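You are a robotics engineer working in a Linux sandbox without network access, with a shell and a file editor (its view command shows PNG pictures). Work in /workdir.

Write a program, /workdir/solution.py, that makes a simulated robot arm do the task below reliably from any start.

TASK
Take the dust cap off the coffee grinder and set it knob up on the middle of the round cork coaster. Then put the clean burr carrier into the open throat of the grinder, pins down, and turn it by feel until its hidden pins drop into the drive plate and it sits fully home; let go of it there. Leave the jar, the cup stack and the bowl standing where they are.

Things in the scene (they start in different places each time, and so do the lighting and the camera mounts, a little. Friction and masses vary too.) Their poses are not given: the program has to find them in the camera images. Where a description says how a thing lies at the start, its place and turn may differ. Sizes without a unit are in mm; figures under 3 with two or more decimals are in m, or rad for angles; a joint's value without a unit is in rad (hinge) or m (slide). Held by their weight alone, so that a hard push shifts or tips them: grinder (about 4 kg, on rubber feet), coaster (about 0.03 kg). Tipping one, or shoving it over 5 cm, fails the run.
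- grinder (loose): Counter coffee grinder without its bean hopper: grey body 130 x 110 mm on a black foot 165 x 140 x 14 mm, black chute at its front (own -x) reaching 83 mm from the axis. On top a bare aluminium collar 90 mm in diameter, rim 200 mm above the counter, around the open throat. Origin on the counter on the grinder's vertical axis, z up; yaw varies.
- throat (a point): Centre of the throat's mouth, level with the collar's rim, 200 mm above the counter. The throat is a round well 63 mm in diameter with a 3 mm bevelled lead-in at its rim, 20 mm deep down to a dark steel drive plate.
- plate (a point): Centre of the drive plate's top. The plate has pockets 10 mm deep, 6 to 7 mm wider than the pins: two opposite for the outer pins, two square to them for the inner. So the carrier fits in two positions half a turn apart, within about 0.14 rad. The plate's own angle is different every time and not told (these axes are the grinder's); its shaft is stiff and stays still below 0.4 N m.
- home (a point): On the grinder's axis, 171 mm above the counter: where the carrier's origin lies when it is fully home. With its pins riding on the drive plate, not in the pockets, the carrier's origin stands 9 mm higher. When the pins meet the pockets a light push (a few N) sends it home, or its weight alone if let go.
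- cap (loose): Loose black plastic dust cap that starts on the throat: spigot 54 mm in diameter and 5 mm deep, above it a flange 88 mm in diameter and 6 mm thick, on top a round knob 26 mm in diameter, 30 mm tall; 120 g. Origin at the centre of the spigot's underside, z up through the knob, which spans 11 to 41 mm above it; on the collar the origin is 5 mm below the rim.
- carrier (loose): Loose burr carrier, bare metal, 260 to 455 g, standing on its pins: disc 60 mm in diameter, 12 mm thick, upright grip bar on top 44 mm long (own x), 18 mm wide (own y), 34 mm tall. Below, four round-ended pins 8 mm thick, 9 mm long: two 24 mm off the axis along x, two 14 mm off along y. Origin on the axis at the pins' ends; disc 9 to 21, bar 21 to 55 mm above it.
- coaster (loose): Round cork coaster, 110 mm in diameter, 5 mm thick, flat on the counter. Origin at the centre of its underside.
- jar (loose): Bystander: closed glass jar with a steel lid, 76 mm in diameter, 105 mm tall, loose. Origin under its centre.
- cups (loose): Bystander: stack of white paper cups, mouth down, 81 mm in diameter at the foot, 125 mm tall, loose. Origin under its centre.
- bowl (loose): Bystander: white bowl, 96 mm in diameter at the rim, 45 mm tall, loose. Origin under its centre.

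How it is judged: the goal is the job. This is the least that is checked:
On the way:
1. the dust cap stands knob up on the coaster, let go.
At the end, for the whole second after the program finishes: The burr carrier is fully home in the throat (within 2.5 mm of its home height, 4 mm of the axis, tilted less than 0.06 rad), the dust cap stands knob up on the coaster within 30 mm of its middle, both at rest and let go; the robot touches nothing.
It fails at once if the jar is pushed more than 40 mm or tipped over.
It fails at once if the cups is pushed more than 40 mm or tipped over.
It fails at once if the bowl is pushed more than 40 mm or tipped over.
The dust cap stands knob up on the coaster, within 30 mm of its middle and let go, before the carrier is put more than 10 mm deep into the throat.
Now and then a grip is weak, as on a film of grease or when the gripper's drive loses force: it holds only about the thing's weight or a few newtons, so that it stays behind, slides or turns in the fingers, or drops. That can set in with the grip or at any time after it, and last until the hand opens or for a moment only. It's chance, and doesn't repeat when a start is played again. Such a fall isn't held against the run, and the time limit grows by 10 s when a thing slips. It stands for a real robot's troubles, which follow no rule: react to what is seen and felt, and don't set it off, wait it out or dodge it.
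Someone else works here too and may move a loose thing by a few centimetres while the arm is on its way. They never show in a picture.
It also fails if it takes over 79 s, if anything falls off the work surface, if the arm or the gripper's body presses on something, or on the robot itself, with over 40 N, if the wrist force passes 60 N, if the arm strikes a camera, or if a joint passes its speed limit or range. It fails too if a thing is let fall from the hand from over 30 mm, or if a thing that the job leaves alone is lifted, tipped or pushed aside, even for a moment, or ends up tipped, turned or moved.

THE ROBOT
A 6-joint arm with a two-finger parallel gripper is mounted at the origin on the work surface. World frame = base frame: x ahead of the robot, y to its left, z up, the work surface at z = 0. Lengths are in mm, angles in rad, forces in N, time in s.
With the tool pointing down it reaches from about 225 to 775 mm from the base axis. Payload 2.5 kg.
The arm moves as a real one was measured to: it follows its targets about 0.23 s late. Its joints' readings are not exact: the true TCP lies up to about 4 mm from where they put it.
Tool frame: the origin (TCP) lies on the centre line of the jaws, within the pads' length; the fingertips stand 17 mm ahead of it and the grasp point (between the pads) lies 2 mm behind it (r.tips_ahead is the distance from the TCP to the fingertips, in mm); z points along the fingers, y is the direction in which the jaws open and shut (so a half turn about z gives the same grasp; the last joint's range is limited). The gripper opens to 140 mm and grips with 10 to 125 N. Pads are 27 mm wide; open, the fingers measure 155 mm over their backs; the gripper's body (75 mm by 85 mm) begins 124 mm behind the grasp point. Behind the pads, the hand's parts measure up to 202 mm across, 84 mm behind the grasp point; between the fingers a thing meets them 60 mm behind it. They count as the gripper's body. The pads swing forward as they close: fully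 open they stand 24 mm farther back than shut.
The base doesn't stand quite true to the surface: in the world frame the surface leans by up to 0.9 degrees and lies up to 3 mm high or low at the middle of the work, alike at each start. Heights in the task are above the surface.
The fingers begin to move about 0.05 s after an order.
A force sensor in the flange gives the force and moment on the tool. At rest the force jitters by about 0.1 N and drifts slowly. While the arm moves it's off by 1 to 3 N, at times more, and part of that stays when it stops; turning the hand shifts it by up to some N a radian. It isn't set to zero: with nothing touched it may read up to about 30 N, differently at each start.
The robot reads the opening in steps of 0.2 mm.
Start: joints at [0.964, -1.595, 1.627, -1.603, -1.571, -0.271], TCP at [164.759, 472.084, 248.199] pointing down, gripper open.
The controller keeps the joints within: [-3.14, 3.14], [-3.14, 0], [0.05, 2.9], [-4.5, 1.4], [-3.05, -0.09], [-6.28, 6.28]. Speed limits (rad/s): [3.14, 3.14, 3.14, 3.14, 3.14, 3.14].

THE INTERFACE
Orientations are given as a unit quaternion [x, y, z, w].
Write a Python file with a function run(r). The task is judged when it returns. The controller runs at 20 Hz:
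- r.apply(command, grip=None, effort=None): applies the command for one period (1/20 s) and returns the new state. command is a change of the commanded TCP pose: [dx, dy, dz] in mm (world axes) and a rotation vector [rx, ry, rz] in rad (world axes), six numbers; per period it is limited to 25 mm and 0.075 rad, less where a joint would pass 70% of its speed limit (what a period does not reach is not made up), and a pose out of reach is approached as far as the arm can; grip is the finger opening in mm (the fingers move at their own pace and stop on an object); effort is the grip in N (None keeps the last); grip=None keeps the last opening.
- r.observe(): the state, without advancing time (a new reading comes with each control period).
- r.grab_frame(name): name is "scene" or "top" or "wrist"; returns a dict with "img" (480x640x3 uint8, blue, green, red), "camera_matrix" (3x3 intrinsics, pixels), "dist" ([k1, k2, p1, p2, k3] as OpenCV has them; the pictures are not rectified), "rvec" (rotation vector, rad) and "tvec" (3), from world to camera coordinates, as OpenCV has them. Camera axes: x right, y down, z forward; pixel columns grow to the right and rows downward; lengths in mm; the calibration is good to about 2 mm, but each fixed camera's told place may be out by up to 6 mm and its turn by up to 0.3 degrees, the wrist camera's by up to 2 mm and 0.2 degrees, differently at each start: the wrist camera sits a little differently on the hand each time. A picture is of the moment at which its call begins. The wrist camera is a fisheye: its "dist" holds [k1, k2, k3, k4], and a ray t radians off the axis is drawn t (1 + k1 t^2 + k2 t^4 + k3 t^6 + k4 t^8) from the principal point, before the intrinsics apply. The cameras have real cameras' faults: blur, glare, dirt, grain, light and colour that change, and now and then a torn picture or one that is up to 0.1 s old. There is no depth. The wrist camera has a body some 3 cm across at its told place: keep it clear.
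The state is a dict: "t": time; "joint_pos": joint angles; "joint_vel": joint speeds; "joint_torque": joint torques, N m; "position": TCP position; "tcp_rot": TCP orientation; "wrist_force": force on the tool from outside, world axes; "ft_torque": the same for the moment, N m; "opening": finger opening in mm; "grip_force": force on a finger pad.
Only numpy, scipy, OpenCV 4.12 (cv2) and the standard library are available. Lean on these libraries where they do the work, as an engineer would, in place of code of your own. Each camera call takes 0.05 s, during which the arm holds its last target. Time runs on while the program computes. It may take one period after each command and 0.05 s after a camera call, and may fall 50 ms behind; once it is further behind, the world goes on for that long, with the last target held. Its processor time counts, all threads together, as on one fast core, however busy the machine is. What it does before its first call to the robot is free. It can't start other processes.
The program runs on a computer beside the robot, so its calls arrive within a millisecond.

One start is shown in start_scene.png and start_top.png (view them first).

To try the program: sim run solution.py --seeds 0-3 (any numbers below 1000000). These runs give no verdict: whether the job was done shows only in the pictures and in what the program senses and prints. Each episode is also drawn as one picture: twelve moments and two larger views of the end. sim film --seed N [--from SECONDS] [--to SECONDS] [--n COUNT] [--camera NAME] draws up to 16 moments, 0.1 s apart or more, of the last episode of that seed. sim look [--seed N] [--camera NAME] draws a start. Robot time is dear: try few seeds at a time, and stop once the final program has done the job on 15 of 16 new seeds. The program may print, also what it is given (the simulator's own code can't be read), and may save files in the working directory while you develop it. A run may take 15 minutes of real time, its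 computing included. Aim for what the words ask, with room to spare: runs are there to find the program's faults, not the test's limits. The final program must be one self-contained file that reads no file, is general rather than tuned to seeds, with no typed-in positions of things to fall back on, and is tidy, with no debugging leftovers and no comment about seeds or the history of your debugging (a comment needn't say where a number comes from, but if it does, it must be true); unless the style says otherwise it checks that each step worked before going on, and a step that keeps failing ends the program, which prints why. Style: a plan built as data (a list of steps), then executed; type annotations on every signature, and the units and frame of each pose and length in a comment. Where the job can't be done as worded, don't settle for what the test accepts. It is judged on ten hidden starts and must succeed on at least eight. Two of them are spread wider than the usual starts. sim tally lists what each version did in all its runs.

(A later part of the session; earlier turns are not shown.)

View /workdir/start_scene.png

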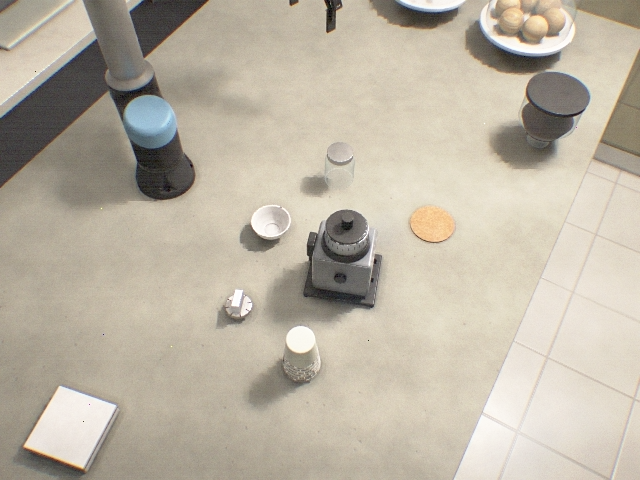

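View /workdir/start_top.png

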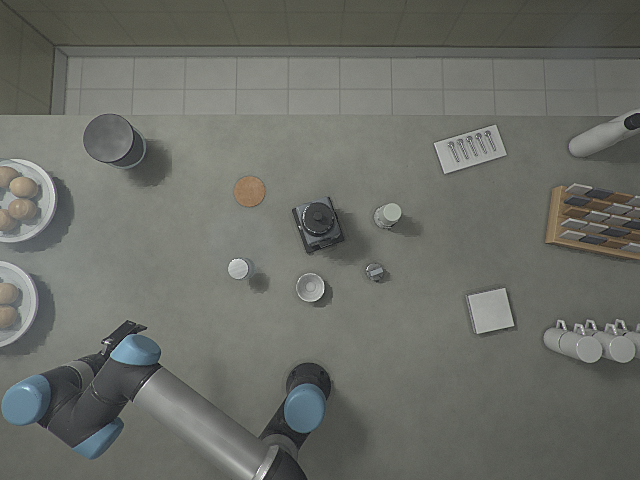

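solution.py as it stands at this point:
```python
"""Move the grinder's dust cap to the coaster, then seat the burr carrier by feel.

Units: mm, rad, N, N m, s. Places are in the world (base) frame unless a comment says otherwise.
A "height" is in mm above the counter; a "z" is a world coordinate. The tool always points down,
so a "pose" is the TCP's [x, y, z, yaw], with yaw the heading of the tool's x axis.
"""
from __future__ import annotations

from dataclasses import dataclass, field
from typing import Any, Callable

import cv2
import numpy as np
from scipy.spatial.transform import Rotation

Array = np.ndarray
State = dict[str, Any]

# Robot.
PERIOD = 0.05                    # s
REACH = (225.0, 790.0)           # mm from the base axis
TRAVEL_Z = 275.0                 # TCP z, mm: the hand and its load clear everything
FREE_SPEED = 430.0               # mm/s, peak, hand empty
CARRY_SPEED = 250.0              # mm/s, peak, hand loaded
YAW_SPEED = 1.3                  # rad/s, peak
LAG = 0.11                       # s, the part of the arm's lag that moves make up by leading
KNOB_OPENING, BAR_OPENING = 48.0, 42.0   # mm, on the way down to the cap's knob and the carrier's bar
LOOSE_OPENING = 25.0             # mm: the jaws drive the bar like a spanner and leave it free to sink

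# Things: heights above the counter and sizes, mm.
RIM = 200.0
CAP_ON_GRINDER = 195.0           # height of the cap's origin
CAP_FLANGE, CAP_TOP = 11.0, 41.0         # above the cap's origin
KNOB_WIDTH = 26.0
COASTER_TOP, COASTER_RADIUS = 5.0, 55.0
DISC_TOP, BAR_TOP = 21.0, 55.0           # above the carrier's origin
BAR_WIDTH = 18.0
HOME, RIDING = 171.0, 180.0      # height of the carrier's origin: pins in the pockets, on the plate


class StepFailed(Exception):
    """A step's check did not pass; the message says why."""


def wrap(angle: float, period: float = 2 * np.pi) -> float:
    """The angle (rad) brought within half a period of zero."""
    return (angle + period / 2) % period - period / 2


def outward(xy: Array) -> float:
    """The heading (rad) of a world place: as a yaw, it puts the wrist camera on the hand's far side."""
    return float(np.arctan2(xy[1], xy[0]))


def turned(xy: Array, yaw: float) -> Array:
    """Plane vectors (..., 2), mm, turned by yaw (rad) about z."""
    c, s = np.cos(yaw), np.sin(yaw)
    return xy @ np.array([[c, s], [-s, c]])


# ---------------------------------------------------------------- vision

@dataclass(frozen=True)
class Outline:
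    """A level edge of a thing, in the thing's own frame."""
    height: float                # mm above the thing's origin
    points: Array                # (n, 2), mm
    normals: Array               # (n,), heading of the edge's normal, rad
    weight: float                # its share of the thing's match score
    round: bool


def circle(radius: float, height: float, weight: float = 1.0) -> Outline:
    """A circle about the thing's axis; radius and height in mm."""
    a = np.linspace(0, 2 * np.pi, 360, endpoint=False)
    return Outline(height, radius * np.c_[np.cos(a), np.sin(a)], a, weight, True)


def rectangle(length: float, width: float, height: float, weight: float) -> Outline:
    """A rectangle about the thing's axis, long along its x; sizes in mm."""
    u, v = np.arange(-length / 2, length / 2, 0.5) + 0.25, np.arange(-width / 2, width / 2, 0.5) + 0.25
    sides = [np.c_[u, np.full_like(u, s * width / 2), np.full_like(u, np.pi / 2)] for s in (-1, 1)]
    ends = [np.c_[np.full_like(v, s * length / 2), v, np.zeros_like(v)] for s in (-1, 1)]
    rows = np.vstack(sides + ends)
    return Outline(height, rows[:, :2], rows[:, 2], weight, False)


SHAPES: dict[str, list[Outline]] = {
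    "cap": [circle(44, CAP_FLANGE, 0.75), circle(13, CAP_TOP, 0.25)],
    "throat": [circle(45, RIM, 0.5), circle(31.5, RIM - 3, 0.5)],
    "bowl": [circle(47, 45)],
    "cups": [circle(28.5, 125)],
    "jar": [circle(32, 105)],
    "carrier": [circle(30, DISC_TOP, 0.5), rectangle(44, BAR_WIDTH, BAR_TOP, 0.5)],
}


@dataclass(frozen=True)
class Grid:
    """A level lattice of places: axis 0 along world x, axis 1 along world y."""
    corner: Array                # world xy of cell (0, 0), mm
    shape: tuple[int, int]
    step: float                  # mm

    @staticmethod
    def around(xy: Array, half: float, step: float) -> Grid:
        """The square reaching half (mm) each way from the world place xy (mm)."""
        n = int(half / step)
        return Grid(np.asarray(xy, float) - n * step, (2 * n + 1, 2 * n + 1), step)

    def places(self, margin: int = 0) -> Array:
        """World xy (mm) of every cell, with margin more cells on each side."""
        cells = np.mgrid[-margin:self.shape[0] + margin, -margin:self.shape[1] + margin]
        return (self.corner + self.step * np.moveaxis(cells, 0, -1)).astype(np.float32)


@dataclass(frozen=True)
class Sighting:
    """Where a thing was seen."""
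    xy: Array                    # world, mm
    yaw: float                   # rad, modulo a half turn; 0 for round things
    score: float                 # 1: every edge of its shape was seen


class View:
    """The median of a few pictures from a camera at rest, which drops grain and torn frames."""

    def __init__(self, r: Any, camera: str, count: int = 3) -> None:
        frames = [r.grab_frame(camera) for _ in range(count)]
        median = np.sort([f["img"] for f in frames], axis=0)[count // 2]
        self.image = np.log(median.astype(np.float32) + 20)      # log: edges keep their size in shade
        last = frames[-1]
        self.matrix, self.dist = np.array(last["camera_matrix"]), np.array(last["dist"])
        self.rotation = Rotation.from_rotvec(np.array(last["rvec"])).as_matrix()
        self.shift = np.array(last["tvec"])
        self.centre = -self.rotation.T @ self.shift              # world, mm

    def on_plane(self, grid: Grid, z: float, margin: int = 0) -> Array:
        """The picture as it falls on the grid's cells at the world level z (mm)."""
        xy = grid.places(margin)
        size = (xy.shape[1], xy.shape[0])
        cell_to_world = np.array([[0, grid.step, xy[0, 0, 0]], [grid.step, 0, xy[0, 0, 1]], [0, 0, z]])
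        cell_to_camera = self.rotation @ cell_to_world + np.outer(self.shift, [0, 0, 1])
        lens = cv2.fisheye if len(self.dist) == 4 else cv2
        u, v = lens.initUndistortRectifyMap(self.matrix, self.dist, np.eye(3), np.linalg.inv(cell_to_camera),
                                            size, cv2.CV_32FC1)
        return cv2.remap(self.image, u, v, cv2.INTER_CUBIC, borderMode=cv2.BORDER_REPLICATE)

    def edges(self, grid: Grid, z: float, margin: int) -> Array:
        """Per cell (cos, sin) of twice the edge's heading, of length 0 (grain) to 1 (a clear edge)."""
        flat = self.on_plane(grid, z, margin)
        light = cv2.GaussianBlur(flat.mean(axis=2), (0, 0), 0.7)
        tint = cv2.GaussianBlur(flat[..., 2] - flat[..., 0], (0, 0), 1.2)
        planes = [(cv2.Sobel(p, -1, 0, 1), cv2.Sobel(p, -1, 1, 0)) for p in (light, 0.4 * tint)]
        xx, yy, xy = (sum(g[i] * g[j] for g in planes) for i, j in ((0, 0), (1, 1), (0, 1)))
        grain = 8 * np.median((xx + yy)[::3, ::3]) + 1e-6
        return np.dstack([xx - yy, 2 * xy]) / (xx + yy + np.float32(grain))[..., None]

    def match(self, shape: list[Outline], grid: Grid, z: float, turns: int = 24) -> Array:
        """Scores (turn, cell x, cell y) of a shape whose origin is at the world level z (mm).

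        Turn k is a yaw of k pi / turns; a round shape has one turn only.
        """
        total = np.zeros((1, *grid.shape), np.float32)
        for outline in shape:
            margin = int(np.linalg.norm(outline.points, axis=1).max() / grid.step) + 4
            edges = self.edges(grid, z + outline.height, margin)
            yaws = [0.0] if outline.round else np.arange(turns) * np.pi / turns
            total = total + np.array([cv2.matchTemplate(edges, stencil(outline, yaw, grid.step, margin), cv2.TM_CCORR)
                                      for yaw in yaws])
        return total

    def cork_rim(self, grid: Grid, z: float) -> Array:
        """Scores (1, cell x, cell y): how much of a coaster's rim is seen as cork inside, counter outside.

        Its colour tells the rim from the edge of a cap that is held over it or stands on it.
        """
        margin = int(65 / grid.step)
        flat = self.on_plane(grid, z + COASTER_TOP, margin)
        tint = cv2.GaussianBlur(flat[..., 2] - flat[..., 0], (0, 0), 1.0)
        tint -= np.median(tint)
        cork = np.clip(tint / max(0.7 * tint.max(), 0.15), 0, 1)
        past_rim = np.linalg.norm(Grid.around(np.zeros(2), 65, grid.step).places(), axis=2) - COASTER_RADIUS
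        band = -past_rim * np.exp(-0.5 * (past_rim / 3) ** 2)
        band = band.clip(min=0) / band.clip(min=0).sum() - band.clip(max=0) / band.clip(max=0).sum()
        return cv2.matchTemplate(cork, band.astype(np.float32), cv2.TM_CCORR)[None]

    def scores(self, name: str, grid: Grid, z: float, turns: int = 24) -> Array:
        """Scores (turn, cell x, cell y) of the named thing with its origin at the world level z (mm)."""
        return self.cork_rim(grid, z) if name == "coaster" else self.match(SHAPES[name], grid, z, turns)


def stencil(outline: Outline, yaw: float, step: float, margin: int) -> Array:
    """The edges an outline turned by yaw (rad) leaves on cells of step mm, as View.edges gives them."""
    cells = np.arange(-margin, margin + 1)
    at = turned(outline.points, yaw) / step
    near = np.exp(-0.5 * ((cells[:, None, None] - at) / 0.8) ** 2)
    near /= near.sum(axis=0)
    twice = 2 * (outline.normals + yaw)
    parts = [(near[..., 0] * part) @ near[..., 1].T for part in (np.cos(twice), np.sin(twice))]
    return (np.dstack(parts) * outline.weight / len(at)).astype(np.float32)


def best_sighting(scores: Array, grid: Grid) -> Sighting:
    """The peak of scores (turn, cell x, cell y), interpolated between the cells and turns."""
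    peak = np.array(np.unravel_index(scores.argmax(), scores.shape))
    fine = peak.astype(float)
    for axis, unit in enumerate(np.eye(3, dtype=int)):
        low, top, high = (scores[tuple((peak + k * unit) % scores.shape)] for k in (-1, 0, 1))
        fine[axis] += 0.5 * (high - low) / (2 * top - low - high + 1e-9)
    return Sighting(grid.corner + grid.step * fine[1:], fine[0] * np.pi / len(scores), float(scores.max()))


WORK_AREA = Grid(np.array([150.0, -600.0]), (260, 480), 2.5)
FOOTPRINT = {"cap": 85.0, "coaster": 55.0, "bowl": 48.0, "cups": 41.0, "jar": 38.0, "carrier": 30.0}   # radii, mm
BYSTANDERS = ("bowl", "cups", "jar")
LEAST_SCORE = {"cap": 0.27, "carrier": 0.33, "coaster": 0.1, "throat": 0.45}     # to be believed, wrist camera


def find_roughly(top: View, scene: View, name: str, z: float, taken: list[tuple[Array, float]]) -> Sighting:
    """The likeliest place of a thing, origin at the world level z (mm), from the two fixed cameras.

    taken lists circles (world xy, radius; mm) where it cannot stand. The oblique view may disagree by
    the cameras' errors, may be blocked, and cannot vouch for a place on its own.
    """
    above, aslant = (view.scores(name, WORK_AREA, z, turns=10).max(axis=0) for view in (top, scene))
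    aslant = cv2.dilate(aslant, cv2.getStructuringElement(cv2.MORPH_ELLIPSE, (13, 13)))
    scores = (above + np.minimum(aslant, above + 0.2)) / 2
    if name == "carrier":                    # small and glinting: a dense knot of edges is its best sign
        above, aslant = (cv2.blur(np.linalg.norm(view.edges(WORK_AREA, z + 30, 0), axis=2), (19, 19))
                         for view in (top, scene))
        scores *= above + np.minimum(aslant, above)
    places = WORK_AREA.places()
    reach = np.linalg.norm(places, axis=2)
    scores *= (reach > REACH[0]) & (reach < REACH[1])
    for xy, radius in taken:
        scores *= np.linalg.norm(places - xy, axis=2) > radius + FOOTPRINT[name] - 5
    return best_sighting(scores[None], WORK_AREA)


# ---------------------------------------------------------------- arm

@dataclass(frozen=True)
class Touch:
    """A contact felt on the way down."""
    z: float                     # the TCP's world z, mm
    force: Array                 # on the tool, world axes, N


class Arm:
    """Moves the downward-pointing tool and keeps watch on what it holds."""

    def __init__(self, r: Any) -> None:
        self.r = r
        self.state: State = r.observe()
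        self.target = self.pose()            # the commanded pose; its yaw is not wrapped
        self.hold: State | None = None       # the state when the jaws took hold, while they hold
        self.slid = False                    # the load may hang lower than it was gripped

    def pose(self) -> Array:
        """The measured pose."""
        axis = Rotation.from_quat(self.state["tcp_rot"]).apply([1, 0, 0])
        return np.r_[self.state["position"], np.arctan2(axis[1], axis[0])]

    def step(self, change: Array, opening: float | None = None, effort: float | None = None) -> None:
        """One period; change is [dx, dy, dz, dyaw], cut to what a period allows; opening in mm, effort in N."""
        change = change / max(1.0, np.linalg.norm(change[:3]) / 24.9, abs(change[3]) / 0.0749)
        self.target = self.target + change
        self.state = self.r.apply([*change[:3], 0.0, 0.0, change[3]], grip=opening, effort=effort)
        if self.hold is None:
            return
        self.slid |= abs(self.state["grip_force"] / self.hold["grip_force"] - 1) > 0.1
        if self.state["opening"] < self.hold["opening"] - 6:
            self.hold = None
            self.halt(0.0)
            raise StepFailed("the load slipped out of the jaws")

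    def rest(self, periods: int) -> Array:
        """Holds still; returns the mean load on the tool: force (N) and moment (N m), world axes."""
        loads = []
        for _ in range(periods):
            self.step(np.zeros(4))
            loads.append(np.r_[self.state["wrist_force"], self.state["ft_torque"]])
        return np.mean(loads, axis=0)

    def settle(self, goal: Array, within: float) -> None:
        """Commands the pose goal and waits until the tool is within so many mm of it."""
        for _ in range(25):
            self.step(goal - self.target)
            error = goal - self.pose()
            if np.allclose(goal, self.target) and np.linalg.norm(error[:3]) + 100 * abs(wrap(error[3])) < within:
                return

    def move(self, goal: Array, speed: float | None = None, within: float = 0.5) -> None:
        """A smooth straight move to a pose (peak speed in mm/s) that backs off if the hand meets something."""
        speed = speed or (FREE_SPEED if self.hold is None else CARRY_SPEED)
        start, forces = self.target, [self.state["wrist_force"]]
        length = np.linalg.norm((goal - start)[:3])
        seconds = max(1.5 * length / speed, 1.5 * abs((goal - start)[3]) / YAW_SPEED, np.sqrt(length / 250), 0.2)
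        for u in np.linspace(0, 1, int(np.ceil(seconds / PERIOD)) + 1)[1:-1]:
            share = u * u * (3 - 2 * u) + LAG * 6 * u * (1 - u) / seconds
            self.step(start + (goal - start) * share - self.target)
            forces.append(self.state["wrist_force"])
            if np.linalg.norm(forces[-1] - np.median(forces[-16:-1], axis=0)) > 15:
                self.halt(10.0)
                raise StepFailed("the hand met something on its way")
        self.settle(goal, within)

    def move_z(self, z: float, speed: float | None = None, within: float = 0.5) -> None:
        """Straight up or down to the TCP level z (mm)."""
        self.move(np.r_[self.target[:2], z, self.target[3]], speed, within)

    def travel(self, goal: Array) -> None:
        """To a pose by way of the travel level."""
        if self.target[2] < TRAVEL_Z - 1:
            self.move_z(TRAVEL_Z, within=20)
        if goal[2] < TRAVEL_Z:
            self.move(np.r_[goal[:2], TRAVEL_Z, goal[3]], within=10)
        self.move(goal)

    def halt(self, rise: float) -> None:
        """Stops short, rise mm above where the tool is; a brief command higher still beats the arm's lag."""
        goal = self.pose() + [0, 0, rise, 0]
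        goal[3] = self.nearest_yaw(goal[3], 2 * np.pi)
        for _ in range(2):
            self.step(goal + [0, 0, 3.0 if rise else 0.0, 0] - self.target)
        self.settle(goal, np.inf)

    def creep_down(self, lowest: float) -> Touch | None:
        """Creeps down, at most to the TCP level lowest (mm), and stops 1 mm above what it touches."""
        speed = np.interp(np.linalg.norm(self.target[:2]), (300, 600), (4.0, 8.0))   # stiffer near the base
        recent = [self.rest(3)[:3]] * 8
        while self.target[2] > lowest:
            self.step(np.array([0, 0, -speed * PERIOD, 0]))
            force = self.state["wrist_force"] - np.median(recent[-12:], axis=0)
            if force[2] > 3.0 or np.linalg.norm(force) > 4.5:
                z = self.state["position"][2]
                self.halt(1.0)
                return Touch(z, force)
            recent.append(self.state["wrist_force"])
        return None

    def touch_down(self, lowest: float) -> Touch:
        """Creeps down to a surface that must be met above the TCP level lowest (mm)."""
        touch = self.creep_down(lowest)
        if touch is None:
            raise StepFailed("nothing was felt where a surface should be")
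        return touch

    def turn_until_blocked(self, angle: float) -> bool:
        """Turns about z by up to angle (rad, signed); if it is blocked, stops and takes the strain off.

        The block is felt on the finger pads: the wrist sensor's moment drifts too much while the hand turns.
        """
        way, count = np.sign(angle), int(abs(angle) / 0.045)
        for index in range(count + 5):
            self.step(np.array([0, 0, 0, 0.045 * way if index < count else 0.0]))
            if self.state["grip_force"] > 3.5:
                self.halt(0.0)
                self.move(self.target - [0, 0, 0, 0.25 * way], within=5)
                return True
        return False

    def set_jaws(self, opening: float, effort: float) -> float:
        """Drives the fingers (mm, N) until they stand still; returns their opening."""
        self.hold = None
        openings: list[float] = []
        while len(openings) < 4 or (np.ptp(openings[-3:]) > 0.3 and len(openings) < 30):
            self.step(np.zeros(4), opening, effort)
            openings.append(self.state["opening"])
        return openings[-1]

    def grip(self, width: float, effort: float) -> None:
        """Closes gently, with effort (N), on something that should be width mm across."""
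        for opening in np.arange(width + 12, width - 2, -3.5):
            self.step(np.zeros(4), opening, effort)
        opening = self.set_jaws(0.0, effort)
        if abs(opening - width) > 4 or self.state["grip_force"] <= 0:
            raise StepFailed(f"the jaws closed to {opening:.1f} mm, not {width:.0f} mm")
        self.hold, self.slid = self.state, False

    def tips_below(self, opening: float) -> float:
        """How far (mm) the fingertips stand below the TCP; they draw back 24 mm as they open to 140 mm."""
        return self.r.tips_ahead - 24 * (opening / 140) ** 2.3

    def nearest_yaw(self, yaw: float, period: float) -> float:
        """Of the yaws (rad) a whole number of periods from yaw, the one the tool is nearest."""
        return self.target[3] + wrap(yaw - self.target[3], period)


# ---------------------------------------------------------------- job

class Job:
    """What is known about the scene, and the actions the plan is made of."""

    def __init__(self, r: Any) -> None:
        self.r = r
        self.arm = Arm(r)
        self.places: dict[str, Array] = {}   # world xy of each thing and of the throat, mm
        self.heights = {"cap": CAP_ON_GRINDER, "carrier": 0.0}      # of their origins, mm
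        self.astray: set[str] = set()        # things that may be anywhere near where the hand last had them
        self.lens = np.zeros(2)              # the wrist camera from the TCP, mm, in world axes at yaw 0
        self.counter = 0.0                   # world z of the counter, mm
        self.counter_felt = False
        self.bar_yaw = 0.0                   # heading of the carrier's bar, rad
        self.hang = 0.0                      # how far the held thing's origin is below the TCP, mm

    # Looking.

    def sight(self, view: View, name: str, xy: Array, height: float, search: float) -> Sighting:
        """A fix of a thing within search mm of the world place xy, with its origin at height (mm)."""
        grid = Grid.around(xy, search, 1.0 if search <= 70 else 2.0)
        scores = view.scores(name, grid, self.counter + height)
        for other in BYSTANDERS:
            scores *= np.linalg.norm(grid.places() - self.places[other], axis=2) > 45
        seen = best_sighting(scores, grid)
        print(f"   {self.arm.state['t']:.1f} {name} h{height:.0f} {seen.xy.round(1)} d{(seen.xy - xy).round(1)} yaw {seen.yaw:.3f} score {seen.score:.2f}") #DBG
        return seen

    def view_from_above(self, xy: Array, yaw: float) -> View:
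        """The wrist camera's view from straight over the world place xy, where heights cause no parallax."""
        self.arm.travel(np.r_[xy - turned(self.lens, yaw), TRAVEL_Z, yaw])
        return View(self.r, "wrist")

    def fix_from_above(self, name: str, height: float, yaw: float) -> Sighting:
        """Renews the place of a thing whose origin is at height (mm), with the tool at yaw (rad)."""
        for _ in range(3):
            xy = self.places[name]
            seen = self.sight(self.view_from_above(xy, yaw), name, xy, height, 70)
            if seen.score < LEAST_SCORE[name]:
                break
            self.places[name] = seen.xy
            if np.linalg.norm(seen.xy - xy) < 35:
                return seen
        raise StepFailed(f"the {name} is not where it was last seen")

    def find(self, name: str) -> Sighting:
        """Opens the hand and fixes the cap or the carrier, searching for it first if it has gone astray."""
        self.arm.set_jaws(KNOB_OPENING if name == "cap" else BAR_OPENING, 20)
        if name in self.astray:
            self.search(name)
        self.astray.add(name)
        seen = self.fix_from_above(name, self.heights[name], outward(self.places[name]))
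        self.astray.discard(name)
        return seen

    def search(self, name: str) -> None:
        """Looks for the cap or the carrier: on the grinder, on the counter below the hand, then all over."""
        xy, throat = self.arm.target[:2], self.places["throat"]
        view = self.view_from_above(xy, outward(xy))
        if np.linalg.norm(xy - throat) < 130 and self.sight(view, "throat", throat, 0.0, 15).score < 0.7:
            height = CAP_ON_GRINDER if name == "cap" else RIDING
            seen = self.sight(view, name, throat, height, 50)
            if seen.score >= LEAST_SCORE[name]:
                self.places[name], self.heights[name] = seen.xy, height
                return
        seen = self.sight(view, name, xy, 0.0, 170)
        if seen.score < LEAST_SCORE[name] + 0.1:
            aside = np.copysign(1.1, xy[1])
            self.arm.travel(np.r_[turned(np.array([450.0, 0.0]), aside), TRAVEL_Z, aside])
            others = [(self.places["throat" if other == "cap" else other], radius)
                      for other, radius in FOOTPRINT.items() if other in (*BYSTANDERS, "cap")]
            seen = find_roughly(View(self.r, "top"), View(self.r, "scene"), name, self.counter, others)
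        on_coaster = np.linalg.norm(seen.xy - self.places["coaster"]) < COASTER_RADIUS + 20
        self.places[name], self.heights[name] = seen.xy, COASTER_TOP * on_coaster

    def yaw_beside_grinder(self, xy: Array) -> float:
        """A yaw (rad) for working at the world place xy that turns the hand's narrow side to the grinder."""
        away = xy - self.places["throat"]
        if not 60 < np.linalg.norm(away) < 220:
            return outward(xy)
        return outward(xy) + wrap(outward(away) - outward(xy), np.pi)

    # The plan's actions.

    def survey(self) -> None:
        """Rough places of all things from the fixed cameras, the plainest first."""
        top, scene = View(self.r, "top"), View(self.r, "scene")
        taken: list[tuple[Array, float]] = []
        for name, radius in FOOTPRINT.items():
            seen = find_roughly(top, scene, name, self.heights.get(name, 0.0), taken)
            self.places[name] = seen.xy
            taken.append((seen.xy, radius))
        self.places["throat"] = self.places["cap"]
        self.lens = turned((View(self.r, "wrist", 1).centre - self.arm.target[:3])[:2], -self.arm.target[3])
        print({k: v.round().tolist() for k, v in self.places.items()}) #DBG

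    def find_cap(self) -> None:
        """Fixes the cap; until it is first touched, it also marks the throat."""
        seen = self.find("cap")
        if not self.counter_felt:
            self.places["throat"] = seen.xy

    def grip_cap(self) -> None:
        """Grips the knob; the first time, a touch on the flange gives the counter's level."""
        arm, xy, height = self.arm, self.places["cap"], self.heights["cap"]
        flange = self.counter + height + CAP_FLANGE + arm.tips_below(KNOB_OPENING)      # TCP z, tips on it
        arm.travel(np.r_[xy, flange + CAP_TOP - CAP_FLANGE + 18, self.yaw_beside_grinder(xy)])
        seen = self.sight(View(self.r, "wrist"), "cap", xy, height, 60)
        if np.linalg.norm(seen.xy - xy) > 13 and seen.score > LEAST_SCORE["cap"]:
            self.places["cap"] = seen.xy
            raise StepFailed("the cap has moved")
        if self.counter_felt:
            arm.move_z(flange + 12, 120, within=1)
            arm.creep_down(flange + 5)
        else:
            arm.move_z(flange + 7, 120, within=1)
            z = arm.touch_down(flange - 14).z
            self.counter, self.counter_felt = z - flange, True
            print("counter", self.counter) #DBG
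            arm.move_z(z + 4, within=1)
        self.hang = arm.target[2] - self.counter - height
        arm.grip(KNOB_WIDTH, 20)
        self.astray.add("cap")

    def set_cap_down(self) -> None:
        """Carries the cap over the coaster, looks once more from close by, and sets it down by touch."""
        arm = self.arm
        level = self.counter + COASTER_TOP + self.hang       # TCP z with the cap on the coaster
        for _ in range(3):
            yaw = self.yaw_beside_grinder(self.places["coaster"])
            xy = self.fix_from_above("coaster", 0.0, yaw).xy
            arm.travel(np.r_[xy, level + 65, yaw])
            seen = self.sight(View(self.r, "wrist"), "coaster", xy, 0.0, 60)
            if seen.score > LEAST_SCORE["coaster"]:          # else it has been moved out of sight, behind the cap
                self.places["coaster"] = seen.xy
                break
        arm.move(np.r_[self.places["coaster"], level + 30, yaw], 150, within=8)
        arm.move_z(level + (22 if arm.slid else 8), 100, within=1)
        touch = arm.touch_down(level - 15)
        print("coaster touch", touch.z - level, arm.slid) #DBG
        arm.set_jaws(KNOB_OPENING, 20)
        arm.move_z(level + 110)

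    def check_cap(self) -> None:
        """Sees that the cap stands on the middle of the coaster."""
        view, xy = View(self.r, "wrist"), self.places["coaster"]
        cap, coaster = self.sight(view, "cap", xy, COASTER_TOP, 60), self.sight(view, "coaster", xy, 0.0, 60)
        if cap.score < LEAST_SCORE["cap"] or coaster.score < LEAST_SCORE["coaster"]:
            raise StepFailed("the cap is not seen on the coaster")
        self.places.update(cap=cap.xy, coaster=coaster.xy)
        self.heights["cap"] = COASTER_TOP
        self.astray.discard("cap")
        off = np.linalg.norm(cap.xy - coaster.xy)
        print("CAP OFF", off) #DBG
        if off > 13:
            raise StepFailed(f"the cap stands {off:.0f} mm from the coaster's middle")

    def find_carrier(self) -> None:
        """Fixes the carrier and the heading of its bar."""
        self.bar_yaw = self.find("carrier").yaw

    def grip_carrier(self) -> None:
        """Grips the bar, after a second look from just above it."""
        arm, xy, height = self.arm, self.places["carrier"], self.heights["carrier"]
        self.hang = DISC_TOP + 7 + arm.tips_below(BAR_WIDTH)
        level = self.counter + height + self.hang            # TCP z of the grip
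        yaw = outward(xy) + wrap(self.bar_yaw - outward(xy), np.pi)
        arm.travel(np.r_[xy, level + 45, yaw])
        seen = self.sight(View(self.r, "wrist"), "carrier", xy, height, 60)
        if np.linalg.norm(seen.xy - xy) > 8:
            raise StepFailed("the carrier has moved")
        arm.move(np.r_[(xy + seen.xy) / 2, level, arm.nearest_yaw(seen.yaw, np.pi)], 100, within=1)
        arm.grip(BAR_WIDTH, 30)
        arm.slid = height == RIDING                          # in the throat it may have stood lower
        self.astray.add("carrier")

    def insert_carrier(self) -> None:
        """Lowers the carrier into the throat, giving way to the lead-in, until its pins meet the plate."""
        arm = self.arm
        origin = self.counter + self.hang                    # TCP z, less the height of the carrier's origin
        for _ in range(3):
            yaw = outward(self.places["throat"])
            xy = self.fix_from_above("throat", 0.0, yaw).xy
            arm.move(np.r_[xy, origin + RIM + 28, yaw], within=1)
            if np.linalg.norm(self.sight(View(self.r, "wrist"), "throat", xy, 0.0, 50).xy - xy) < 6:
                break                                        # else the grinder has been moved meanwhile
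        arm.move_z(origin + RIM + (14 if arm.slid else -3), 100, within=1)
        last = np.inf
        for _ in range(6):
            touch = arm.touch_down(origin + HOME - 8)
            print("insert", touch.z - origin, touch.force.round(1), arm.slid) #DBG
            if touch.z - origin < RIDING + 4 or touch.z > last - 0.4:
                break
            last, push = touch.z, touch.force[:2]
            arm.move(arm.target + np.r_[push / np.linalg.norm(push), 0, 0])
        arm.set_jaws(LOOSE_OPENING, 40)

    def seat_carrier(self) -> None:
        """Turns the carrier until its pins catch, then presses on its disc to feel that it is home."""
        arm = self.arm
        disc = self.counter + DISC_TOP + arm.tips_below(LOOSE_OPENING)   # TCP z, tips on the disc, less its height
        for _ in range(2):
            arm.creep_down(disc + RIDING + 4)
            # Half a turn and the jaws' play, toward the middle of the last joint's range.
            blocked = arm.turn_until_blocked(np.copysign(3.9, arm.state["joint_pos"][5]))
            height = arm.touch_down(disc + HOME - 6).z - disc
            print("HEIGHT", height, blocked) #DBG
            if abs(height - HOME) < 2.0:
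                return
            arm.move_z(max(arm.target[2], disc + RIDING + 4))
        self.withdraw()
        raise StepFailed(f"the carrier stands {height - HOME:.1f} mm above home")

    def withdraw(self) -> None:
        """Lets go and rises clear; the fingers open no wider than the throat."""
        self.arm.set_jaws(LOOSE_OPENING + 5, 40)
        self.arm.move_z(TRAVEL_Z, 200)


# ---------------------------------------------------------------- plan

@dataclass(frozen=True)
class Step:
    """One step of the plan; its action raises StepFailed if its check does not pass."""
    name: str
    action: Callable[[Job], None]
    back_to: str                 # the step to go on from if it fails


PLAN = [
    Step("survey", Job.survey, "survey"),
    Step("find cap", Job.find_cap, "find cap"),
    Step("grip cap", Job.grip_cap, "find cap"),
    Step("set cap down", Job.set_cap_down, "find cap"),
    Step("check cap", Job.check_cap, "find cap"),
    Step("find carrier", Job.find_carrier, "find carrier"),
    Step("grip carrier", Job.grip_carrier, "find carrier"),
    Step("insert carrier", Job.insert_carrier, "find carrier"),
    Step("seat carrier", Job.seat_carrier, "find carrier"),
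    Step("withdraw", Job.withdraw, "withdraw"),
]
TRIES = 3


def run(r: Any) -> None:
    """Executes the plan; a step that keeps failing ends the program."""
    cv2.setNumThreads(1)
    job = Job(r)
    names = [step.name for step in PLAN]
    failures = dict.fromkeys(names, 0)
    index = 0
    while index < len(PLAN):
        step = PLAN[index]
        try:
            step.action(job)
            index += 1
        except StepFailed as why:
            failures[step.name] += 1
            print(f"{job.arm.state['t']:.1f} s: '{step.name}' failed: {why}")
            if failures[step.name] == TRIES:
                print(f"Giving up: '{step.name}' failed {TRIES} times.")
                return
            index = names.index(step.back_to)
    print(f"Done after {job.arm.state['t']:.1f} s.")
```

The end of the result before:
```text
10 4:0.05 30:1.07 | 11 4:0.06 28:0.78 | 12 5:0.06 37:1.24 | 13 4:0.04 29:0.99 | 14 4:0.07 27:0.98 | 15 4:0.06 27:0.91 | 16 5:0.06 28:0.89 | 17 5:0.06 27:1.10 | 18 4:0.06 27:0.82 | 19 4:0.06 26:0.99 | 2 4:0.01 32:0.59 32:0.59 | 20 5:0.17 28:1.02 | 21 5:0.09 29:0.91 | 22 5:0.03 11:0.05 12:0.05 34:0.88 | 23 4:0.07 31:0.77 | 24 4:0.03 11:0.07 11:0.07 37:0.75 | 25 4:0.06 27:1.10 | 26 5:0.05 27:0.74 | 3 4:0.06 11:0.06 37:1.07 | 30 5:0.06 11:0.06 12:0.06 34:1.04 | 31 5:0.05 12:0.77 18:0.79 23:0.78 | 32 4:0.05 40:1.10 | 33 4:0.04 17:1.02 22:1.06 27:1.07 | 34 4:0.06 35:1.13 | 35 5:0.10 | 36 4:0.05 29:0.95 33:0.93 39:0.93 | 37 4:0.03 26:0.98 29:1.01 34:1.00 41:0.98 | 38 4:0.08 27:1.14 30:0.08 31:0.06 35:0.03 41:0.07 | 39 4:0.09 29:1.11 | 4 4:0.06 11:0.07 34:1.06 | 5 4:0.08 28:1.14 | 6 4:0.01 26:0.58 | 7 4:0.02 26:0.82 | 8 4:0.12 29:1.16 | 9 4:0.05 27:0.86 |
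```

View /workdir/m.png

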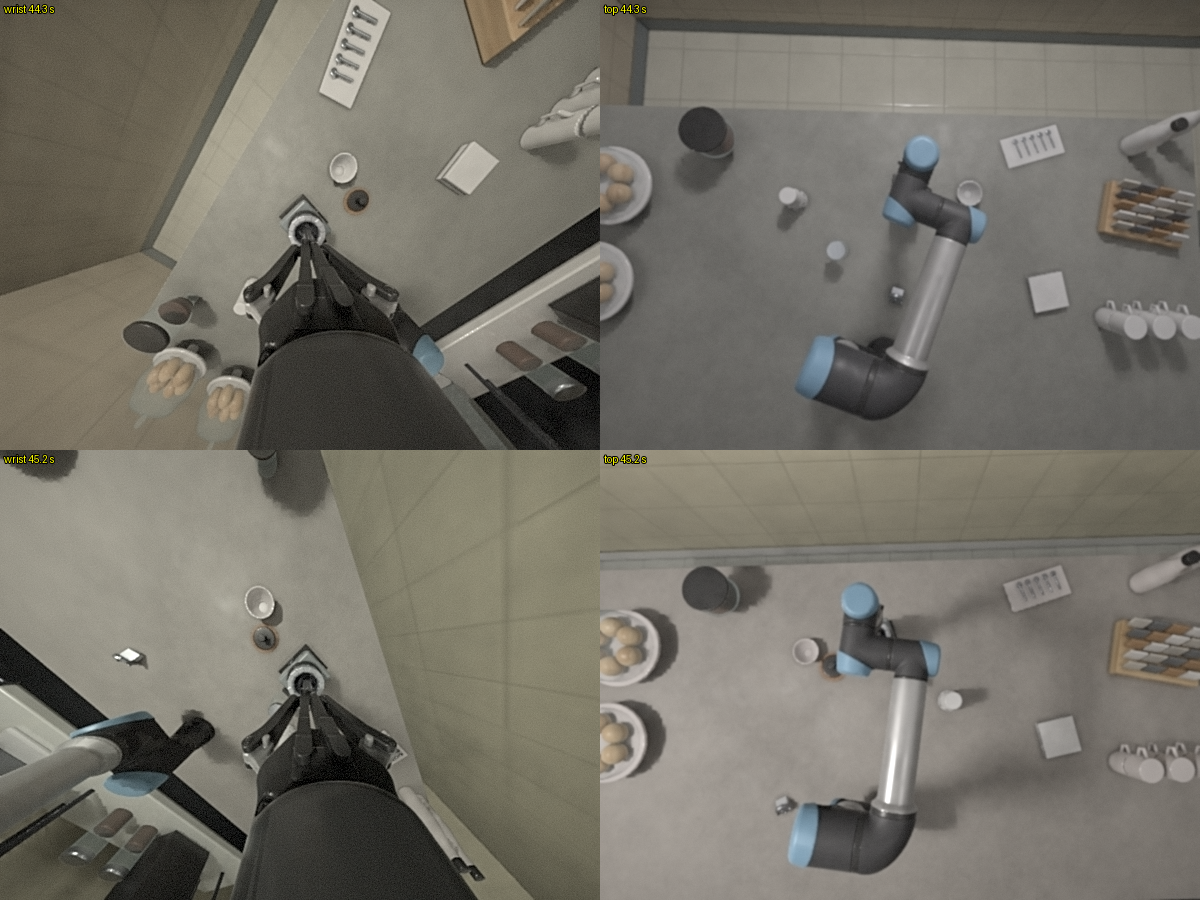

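```bash
cd /workdir; python3 - <<'E'
s=open('solution.py').read()
def rep(a,b):
    global s
    assert s.count(a)==1,(s.count(a),a);s=s.replace(a,b)
def between(a,b,new):
    global s
    i=s.index(a);j=s.index(b,i);s=s[:i]+new+s[j:]
rep('from dataclasses import dataclass, field','from dataclasses import dataclass')
rep('"cap": 0.27','"cap": 0.24')
rep('''        self.state = self.r.apply([*change[:3], 0.0, 0.0, change[3]], grip=opening, effort=effort)
''','''        if self.hold is not None and self.slid:
            effort = FIRM_GRIP
        self.state = self.r.apply([*change[:3], 0.0, 0.0, change[3]], grip=opening, effort=effort)
''')
rep('''        self.slid = False                    # the load may hang lower than it was gripped''','''        self.slid = False                    # the pad force has changed: the load has slid and hangs lower''')
rep('''LOOSE_OPENING = 25.0 ''','''CAP_GRIP, CARRIER_GRIP = 20.0, 30.0      # N
FIRM_GRIP = 60.0                 # N, once a load is felt to slide
LOOSE_OPENING = 25.0 ''')
rep('arm.grip(KNOB_WIDTH, 20)','arm.grip(KNOB_WIDTH, CAP_GRIP)');rep('arm.grip(BAR_WIDTH, 30)','arm.grip(BAR_WIDTH, CARRIER_GRIP)')
rep('''        arm.slid = height == RIDING                          # in the throat it may have stood lower
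''','')
rep('(22 if arm.slid else 8)','(25 if arm.slid else 8)');rep('(14 if arm.slid else -3)','(17 if arm.slid else -3)')
rep('''    def scores(self''','''    def throat_is_open(self, xy: Array, z: float) -> bool:
        """Whether the collar, its mouth at the world place xy and level z (mm), is bright about a dark well."""
        grid = Grid.around(xy, 45, 1.0)
        light, radius = self.on_plane(grid, z).mean(axis=2), np.linalg.norm(grid.places() - xy, axis=2)
        return bool(np.median(light[(radius > 35) & (radius < 42)]) - np.median(light[radius < 24]) > 0.3)

    def scores(self''')
rep('''        self.lens = np.zeros(2) ''','''        self.misses: list[Array] = []        # world xy, mm, where a thing was looked for in vain
        self.lens = np.zeros(2) ''')
rep('''        for other in BYSTANDERS:
            scores *= np.linalg.norm(grid.places() - self.places[other], axis=2) > 45
''','''        if height < RIDING and name != "throat":
            for place, radius in self.lookalikes(view, name):
                scores *= np.linalg.norm(grid.places() - place, axis=2) > radius
''')
rep('''    def view_from_above(''','''    def lookalikes(self, view: View, name: str) -> list[tuple[Array, float]]:
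        """Circles (world xy, radius; mm) on the counter in which other things might pass for the named one."""
        lens = view.centre
        scale = lens[2] / max(lens[2] - RIM, 1.0)            # of the collar, as the view throws it on the counter
        circles = [(self.places[other], 45.0) for other in BYSTANDERS] + [(self.places["throat"], 70.0)]
        if scale < 2:
            circles.append((lens[:2] + (self.places["throat"] - lens[:2]) * scale, 45 * scale))
        if name == "carrier":
            circles.append((self.places["cap"], 55.0))
        return circles

    def view_from_above(''')
rep('''                return seen
        raise StepFailed(f"the {name} is not where''','''                return seen
        self.misses.append(xy)
        raise StepFailed(f"the {name} is not where''')
rep('is not where it was last seen")','is not seen upright where it should be")')
between('    def search(self','    def yaw_beside_grinder','''    def search(self, name: str) -> None:
        """Looks for the cap or the carrier: on the grinder, on the counter below the hand, then all over."""
        xy, throat = self.arm.target[:2], self.places["throat"]
        if np.linalg.norm(xy - throat) < 100:
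            if not self.view_from_above(throat, outward(throat)).throat_is_open(throat, self.counter + RIM):
                self.places[name], self.heights[name] = throat, CAP_ON_GRINDER if name == "cap" else RIDING
                return
        seen = self.sight(self.view_from_above(xy, outward(xy)), name, xy, 0.0, 190)
        if seen.score < 0.48:
            aside = np.copysign(1.1, xy[1])                  # rad: the arm swings out of the fixed cameras' way
            self.arm.travel(np.r_[turned(np.array([450.0, 0.0]), aside), TRAVEL_Z, aside])
            taken = [(self.places[other], FOOTPRINT[other]) for other in (*BYSTANDERS, "cap") if other != name]
            taken += [(throat, 65.0)] + [(miss, 0.0) for miss in self.misses]
            seen = find_roughly(View(self.r, "top"), View(self.r, "scene"), name, self.counter, taken)
        on_coaster = np.linalg.norm(seen.xy - self.places["coaster"]) < COASTER_RADIUS + 20
        self.places[name], self.heights[name] = seen.xy, COASTER_TOP * on_coaster

''')
between('    def yaw_beside_grinder','    # The plan','''    def yaw_beside_grinder(self, xy: Array) -> float:
        """A yaw (rad) for working at the world place xy that turns the hand's narrow side to the grinder.

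        Very close to the grinder, it also keeps the camera on the other side.
        """
        away = xy - self.places["throat"]
        distance = np.linalg.norm(away)
        if not 60 < distance < 220:
            return outward(xy)
        return outward(xy) + wrap(outward(away) - outward(xy), np.pi if distance > 140 else 2 * np.pi)

    def carrier_in_throat(self) -> bool:
        """Whether the carrier was last seen in the throat."""
        return self.heights["carrier"] == RIDING

''')
rep('''    def find_carrier(''','''    def find_throat(self) -> None:
        """Fixes the open throat while the hand is empty."""
        self.fix_from_above("throat", 0.0, outward(self.places["throat"]))

    def find_carrier(''')
between('    def insert_carrier','        arm.move_z(origin + RIM + (17','''    def carry_carrier(self) -> None:
        """Brings the carrier over the throat and sees that the grinder has not been moved meanwhile."""
        for _ in range(3):
            xy = self.places["throat"]
            self.arm.travel(np.r_[xy, TRAVEL_Z, outward(xy)])
            if np.linalg.norm(self.sight(View(self.r, "wrist"), "throat", xy, 0.0, 50).xy - xy) < 6:
                return
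            self.find_throat()
            if np.linalg.norm(self.places["throat"] - xy) < 3:       # the carrier misled the slanting look
                self.arm.travel(np.r_[self.places["throat"], TRAVEL_Z, outward(xy)])
                return
        raise StepFailed("the throat does not stay in its place")

    def insert_carrier(self) -> None:
        """Lowers the carrier into the throat, giving way to the lead-in, until its pins meet the plate."""
        arm = self.arm
        origin = self.counter + self.hang                    # TCP z, less the height of the carrier's origin
''')
rep('''        arm.set_jaws(LOOSE_OPENING, 40)

''','''
    def straddle_bar(self) -> None:
        """Puts the open jaws about the bar of a carrier that is already in the throat."""
        arm, xy = self.arm, self.places["throat"]
        bar_top = self.counter + RIDING + BAR_TOP + arm.tips_below(KNOB_OPENING)     # TCP z, tips level with it
        arm.set_jaws(KNOB_OPENING, 20)
        arm.travel(np.r_[xy, bar_top + 14, outward(xy) + wrap(self.bar_yaw - outward(xy), np.pi)])
        if arm.creep_down(bar_top - 12) is not None:
            raise StepFailed("the fingers do not pass the bar")

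''')
rep('''        for _ in range(2):
            arm.creep_down(disc''','''        arm.set_jaws(LOOSE_OPENING, 40)
        for _ in range(2):
            arm.creep_down(disc''')
between('PLAN = [','TRIES','''def outside_throat(job: Job) -> bool:
    """Whether the carrier has still to be fetched."""
    return not job.carrier_in_throat()


PLAN = [
    Step("survey", Job.survey, "survey"),
    Step("find cap", Job.find_cap, "find cap"),
    Step("grip cap", Job.grip_cap, "find cap"),
    Step("set cap down", Job.set_cap_down, "find cap"),
    Step("check cap", Job.check_cap, "find cap"),
    Step("find throat", Job.find_throat, "find throat"),
    Step("find carrier", Job.find_carrier, "find carrier"),
    Step("grip carrier", Job.grip_carrier, "find carrier", outside_throat),
    Step("carry carrier", Job.carry_carrier, "find carrier", outside_throat),
    Step("insert carrier", Job.insert_carrier, "find carrier", outside_throat),
    Step("straddle bar", Job.straddle_bar, "find carrier", Job.carrier_in_throat),
    Step("seat carrier", Job.seat_carrier, "find carrier"),
    Step("withdraw", Job.withdraw, "withdraw"),
]
''')
rep('''    back_to: str                 # the step to go on from if it fails
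''','''    back_to: str                 # the step to go on from if it fails
    only_if: Callable[[Job], bool] | None = None
''')
rep('''            step.action(job)
''','''            if step.only_if is None or step.only_if(job):
                step.action(job)
''')
open('solution.py','w').write(s)
E
sed -n '/^class Job/,$p' solution.py
```

```text
class Job:
    """What is known about the scene, and the actions the plan is made of."""

    def __init__(self, r: Any) -> None:
        self.r = r
        self.arm = Arm(r)
        self.places: dict[str, Array] = {}   # world xy of each thing and of the throat, mm
        self.heights = {"cap": CAP_ON_GRINDER, "carrier": 0.0}      # of their origins, mm
        self.astray: set[str] = set()        # things that may be anywhere near where the hand last had them
        self.misses: list[Array] = []        # world xy, mm, where a thing was looked for in vain
        self.lens = np.zeros(2)              # the wrist camera from the TCP, mm, in world axes at yaw 0
        self.counter = 0.0                   # world z of the counter, mm
        self.counter_felt = False
        self.bar_yaw = 0.0                   # heading of the carrier's bar, rad
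        self.hang = 0.0                      # how far the held thing's origin is below the TCP, mm

    # Looking.

    def sight(self, view: View, name: str, xy: Array, height: float, search: float) -> Sighting:
        """A fix of a thing within search mm of the world place xy, with its origin at height (mm)."""
        grid = Grid.around(xy, search, 1.0 if search <= 70 else 2.0)
        scores = view.scores(name, grid, self.counter + height)
        if height < RIDING and name != "throat":
            for place, radius in self.lookalikes(view, name):
                scores *= np.linalg.norm(grid.places() - place, axis=2) > radius
        seen = best_sighting(scores, grid)
        print(f"   {self.arm.state['t']:.1f} {name} h{height:.0f} {seen.xy.round(1)} d{(seen.xy - xy).round(1)} yaw {seen.yaw:.3f} score {seen.score:.2f}") #DBG
        return seen

    def lookalikes(self, view: View, name: str) -> list[tuple[Array, float]]:
        """Circles (world xy, radius; mm) on the counter in which other things might pass for the named one."""
        lens = view.centre
        scale = lens[2] / max(lens[2] - RIM, 1.0)            # of the collar, as the view throws it on the counter
        circles = [(self.places[other], 45.0) for other in BYSTANDERS] + [(self.places["throat"], 70.0)]
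        if scale < 2:
            circles.append((lens[:2] + (self.places["throat"] - lens[:2]) * scale, 45 * scale))
        if name == "carrier":
            circles.append((self.places["cap"], 55.0))
        return circles

    def view_from_above(self, xy: Array, yaw: float) -> View:
        """The wrist camera's view from straight over the world place xy, where heights cause no parallax."""
        self.arm.travel(np.r_[xy - turned(self.lens, yaw), TRAVEL_Z, yaw])
        return View(self.r, "wrist")

    def fix_from_above(self, name: str, height: float, yaw: float) -> Sighting:
        """Renews the place of a thing whose origin is at height (mm), with the tool at yaw (rad)."""
        for _ in range(3):
            xy = self.places[name]
            seen = self.sight(self.view_from_above(xy, yaw), name, xy, height, 70)
            if seen.score < LEAST_SCORE[name]:
                break
            self.places[name] = seen.xy
            if np.linalg.norm(seen.xy - xy) < 35:
                return seen
        self.misses.append(xy)
        raise StepFailed(f"the {name} is not seen upright where it should be")

    def find(self, name: str) -> Sighting:
        """Opens the hand and fixes the cap or the carrier, searching for it first if it has gone astray."""
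        self.arm.set_jaws(KNOB_OPENING if name == "cap" else BAR_OPENING, 20)
        if name in self.astray:
            self.search(name)
        self.astray.add(name)
        seen = self.fix_from_above(name, self.heights[name], outward(self.places[name]))
        self.astray.discard(name)
        return seen

    def search(self, name: str) -> None:
        """Looks for the cap or the carrier: on the grinder, on the counter below the hand, then all over."""
        xy, throat = self.arm.target[:2], self.places["throat"]
        if np.linalg.norm(xy - throat) < 100:
            if not self.view_from_above(throat, outward(throat)).throat_is_open(throat, self.counter + RIM):
                self.places[name], self.heights[name] = throat, CAP_ON_GRINDER if name == "cap" else RIDING
                return
        seen = self.sight(self.view_from_above(xy, outward(xy)), name, xy, 0.0, 190)
        if seen.score < 0.48:
            aside = np.copysign(1.1, xy[1])                  # rad: the arm swings out of the fixed cameras' way
            self.arm.travel(np.r_[turned(np.array([450.0, 0.0]), aside), TRAVEL_Z, aside])
            taken = [(self.places[other], FOOTPRINT[other]) for other in (*BYSTANDERS, "cap") if other != name]
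            taken += [(throat, 65.0)] + [(miss, 0.0) for miss in self.misses]
            seen = find_roughly(View(self.r, "top"), View(self.r, "scene"), name, self.counter, taken)
        on_coaster = np.linalg.norm(seen.xy - self.places["coaster"]) < COASTER_RADIUS + 20
        self.places[name], self.heights[name] = seen.xy, COASTER_TOP * on_coaster

    def yaw_beside_grinder(self, xy: Array) -> float:
        """A yaw (rad) for working at the world place xy that turns the hand's narrow side to the grinder.

        Very close to the grinder, it also keeps the camera on the other side.
        """
        away = xy - self.places["throat"]
        distance = np.linalg.norm(away)
        if not 60 < distance < 220:
            return outward(xy)
        return outward(xy) + wrap(outward(away) - outward(xy), np.pi if distance > 140 else 2 * np.pi)

    def carrier_in_throat(self) -> bool:
        """Whether the carrier was last seen in the throat."""
        return self.heights["carrier"] == RIDING

    # The plan's actions.

    def survey(self) -> None:
        """Rough places of all things from the fixed cameras, the plainest first."""
        top, scene = View(self.r, "top"), View(self.r, "scene")
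        taken: list[tuple[Array, float]] = []
        for name, radius in FOOTPRINT.items():
            seen = find_roughly(top, scene, name, self.heights.get(name, 0.0), taken)
            self.places[name] = seen.xy
            taken.append((seen.xy, radius))
        self.places["throat"] = self.places["cap"]
        self.lens = turned((View(self.r, "wrist", 1).centre - self.arm.target[:3])[:2], -self.arm.target[3])
        print({k: v.round().tolist() for k, v in self.places.items()}) #DBG

    def find_cap(self) -> None:
        """Fixes the cap; until it is first touched, it also marks the throat."""
        seen = self.find("cap")
        if not self.counter_felt:
            self.places["throat"] = seen.xy

    def grip_cap(self) -> None:
        """Grips the knob; the first time, a touch on the flange gives the counter's level."""
        arm, xy, height = self.arm, self.places["cap"], self.heights["cap"]
        flange = self.counter + height + CAP_FLANGE + arm.tips_below(KNOB_OPENING)      # TCP z, tips on it
        arm.travel(np.r_[xy, flange + CAP_TOP - CAP_FLANGE + 18, self.yaw_beside_grinder(xy)])
        seen = self.sight(View(self.r, "wrist"), "cap", xy, height, 60)
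        if np.linalg.norm(seen.xy - xy) > 13 and seen.score > LEAST_SCORE["cap"]:
            self.places["cap"] = seen.xy
            raise StepFailed("the cap has moved")
        if self.counter_felt:
            arm.move_z(flange + 12, 120, within=1)
            arm.creep_down(flange + 5)
        else:
            arm.move_z(flange + 7, 120, within=1)
            z = arm.touch_down(flange - 14).z
            self.counter, self.counter_felt = z - flange, True
            print("counter", self.counter) #DBG
            arm.move_z(z + 4, within=1)
        self.hang = arm.target[2] - self.counter - height
        arm.grip(KNOB_WIDTH, CAP_GRIP)
        self.astray.add("cap")

    def set_cap_down(self) -> None:
        """Carries the cap over the coaster, looks once more from close by, and sets it down by touch."""
        arm = self.arm
        level = self.counter + COASTER_TOP + self.hang       # TCP z with the cap on the coaster
        for _ in range(3):
            yaw = self.yaw_beside_grinder(self.places["coaster"])
            xy = self.fix_from_above("coaster", 0.0, yaw).xy
            arm.travel(np.r_[xy, level + 65, yaw])
            seen = self.sight(View(self.r, "wrist"), "coaster", xy, 0.0, 60)
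            if seen.score > LEAST_SCORE["coaster"]:          # else it has been moved out of sight, behind the cap
                self.places["coaster"] = seen.xy
                break
        arm.move(np.r_[self.places["coaster"], level + 30, yaw], 150, within=8)
        arm.move_z(level + (25 if arm.slid else 8), 100, within=1)
        touch = arm.touch_down(level - 15)
        print("coaster touch", touch.z - level, arm.slid) #DBG
        arm.set_jaws(KNOB_OPENING, 20)
        arm.move_z(level + 110)

    def check_cap(self) -> None:
        """Sees that the cap stands on the middle of the coaster."""
        view, xy = View(self.r, "wrist"), self.places["coaster"]
        cap, coaster = self.sight(view, "cap", xy, COASTER_TOP, 60), self.sight(view, "coaster", xy, 0.0, 60)
        if cap.score < LEAST_SCORE["cap"] or coaster.score < LEAST_SCORE["coaster"]:
            raise StepFailed("the cap is not seen on the coaster")
        self.places.update(cap=cap.xy, coaster=coaster.xy)
        self.heights["cap"] = COASTER_TOP
        self.astray.discard("cap")
        off = np.linalg.norm(cap.xy - coaster.xy)
        print("CAP OFF", off) #DBG
        if off > 13:
            raise StepFailed(f"the cap stands {off:.0f} mm from the coaster's middle")

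    def find_throat(self) -> None:
        """Fixes the open throat while the hand is empty."""
        self.fix_from_above("throat", 0.0, outward(self.places["throat"]))

    def find_carrier(self) -> None:
        """Fixes the carrier and the heading of its bar."""
        self.bar_yaw = self.find("carrier").yaw

    def grip_carrier(self) -> None:
        """Grips the bar, after a second look from just above it."""
        arm, xy, height = self.arm, self.places["carrier"], self.heights["carrier"]
        self.hang = DISC_TOP + 7 + arm.tips_below(BAR_WIDTH)
        level = self.counter + height + self.hang            # TCP z of the grip
        yaw = outward(xy) + wrap(self.bar_yaw - outward(xy), np.pi)
        arm.travel(np.r_[xy, level + 45, yaw])
        seen = self.sight(View(self.r, "wrist"), "carrier", xy, height, 60)
        if np.linalg.norm(seen.xy - xy) > 8:
            raise StepFailed("the carrier has moved")
        arm.move(np.r_[(xy + seen.xy) / 2, level, arm.nearest_yaw(seen.yaw, np.pi)], 100, within=1)
        arm.grip(BAR_WIDTH, CARRIER_GRIP)
        self.astray.add("carrier")

    def carry_carrier(self) -> None:
        """Brings the carrier over the throat and sees that the grinder has not been moved meanwhile."""
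        for _ in range(3):
            xy = self.places["throat"]
            self.arm.travel(np.r_[xy, TRAVEL_Z, outward(xy)])
            if np.linalg.norm(self.sight(View(self.r, "wrist"), "throat", xy, 0.0, 50).xy - xy) < 6:
                return
            self.find_throat()
            if np.linalg.norm(self.places["throat"] - xy) < 3:       # the carrier misled the slanting look
                self.arm.travel(np.r_[self.places["throat"], TRAVEL_Z, outward(xy)])
                return
        raise StepFailed("the throat does not stay in its place")

    def insert_carrier(self) -> None:
        """Lowers the carrier into the throat, giving way to the lead-in, until its pins meet the plate."""
        arm = self.arm
        origin = self.counter + self.hang                    # TCP z, less the height of the carrier's origin
        arm.move_z(origin + RIM + (17 if arm.slid else -3), 100, within=1)
        last = np.inf
        for _ in range(6):
            touch = arm.touch_down(origin + HOME - 8)
            print("insert", touch.z - origin, touch.force.round(1), arm.slid) #DBG
            if touch.z - origin < RIDING + 4 or touch.z > last - 0.4:
                break
            last, push = touch.z, touch.force[:2]
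            arm.move(arm.target + np.r_[push / np.linalg.norm(push), 0, 0])

    def straddle_bar(self) -> None:
        """Puts the open jaws about the bar of a carrier that is already in the throat."""
        arm, xy = self.arm, self.places["throat"]
        bar_top = self.counter + RIDING + BAR_TOP + arm.tips_below(KNOB_OPENING)     # TCP z, tips level with it
        arm.set_jaws(KNOB_OPENING, 20)
        arm.travel(np.r_[xy, bar_top + 14, outward(xy) + wrap(self.bar_yaw - outward(xy), np.pi)])
        if arm.creep_down(bar_top - 12) is not None:
            raise StepFailed("the fingers do not pass the bar")

    def seat_carrier(self) -> None:
        """Turns the carrier until its pins catch, then presses on its disc to feel that it is home."""
        arm = self.arm
        disc = self.counter + DISC_TOP + arm.tips_below(LOOSE_OPENING)   # TCP z, tips on the disc, less its height
        arm.set_jaws(LOOSE_OPENING, 40)
        for _ in range(2):
            arm.creep_down(disc + RIDING + 4)
            # Half a turn and the jaws' play, toward the middle of the last joint's range.
            blocked = arm.turn_until_blocked(np.copysign(3.9, arm.state["joint_pos"][5]))
            height = arm.touch_down(disc + HOME - 6).z - disc
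            print("HEIGHT", height, blocked) #DBG
            if abs(height - HOME) < 2.0:
                return
            arm.move_z(max(arm.target[2], disc + RIDING + 4))
        self.withdraw()
        raise StepFailed(f"the carrier stands {height - HOME:.1f} mm above home")

    def withdraw(self) -> None:
        """Lets go and rises clear; the fingers open no wider than the throat."""
        self.arm.set_jaws(LOOSE_OPENING + 5, 40)
        self.arm.move_z(TRAVEL_Z, 200)


# ---------------------------------------------------------------- plan

@dataclass(frozen=True)
class Step:
    """One step of the plan; its action raises StepFailed if its check does not pass."""
    name: str
    action: Callable[[Job], None]
    back_to: str                 # the step to go on from if it fails
    only_if: Callable[[Job], bool] | None = None


def outside_throat(job: Job) -> bool:
    """Whether the carrier has still to be fetched."""
    return not job.carrier_in_throat()


PLAN = [
    Step("survey", Job.survey, "survey"),
    Step("find cap", Job.find_cap, "find cap"),
    Step("grip cap", Job.grip_cap, "find cap"),
    Step("set cap down", Job.set_cap_down, "find cap"),
    Step("check cap", Job.check_cap, "find cap"),
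    Step("find throat", Job.find_throat, "find throat"),
    Step("find carrier", Job.find_carrier, "find carrier"),
    Step("grip carrier", Job.grip_carrier, "find carrier", outside_throat),
    Step("carry carrier", Job.carry_carrier, "find carrier", outside_throat),
    Step("insert carrier", Job.insert_carrier, "find carrier", outside_throat),
    Step("straddle bar", Job.straddle_bar, "find carrier", Job.carrier_in_throat),
    Step("seat carrier", Job.seat_carrier, "find carrier"),
    Step("withdraw", Job.withdraw, "withdraw"),
]
TRIES = 3


def run(r: Any) -> None:
    """Executes the plan; a step that keeps failing ends the program."""
    cv2.setNumThreads(1)
    job = Job(r)
    names = [step.name for step in PLAN]
    failures = dict.fromkeys(names, 0)
    index = 0
    while index < len(PLAN):
        step = PLAN[index]
        try:
            if step.only_if is None or step.only_if(job):
                step.action(job)
            index += 1
        except StepFailed as why:
            failures[step.name] += 1
            print(f"{job.arm.state['t']:.1f} s: '{step.name}' failed: {why}")
            if failures[step.name] == TRIES:
                print(f"Giving up: '{step.name}' failed {TRIES} times.")
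                return
            index = names.index(step.back_to)
    print(f"Done after {job.arm.state['t']:.1f} s.")
```

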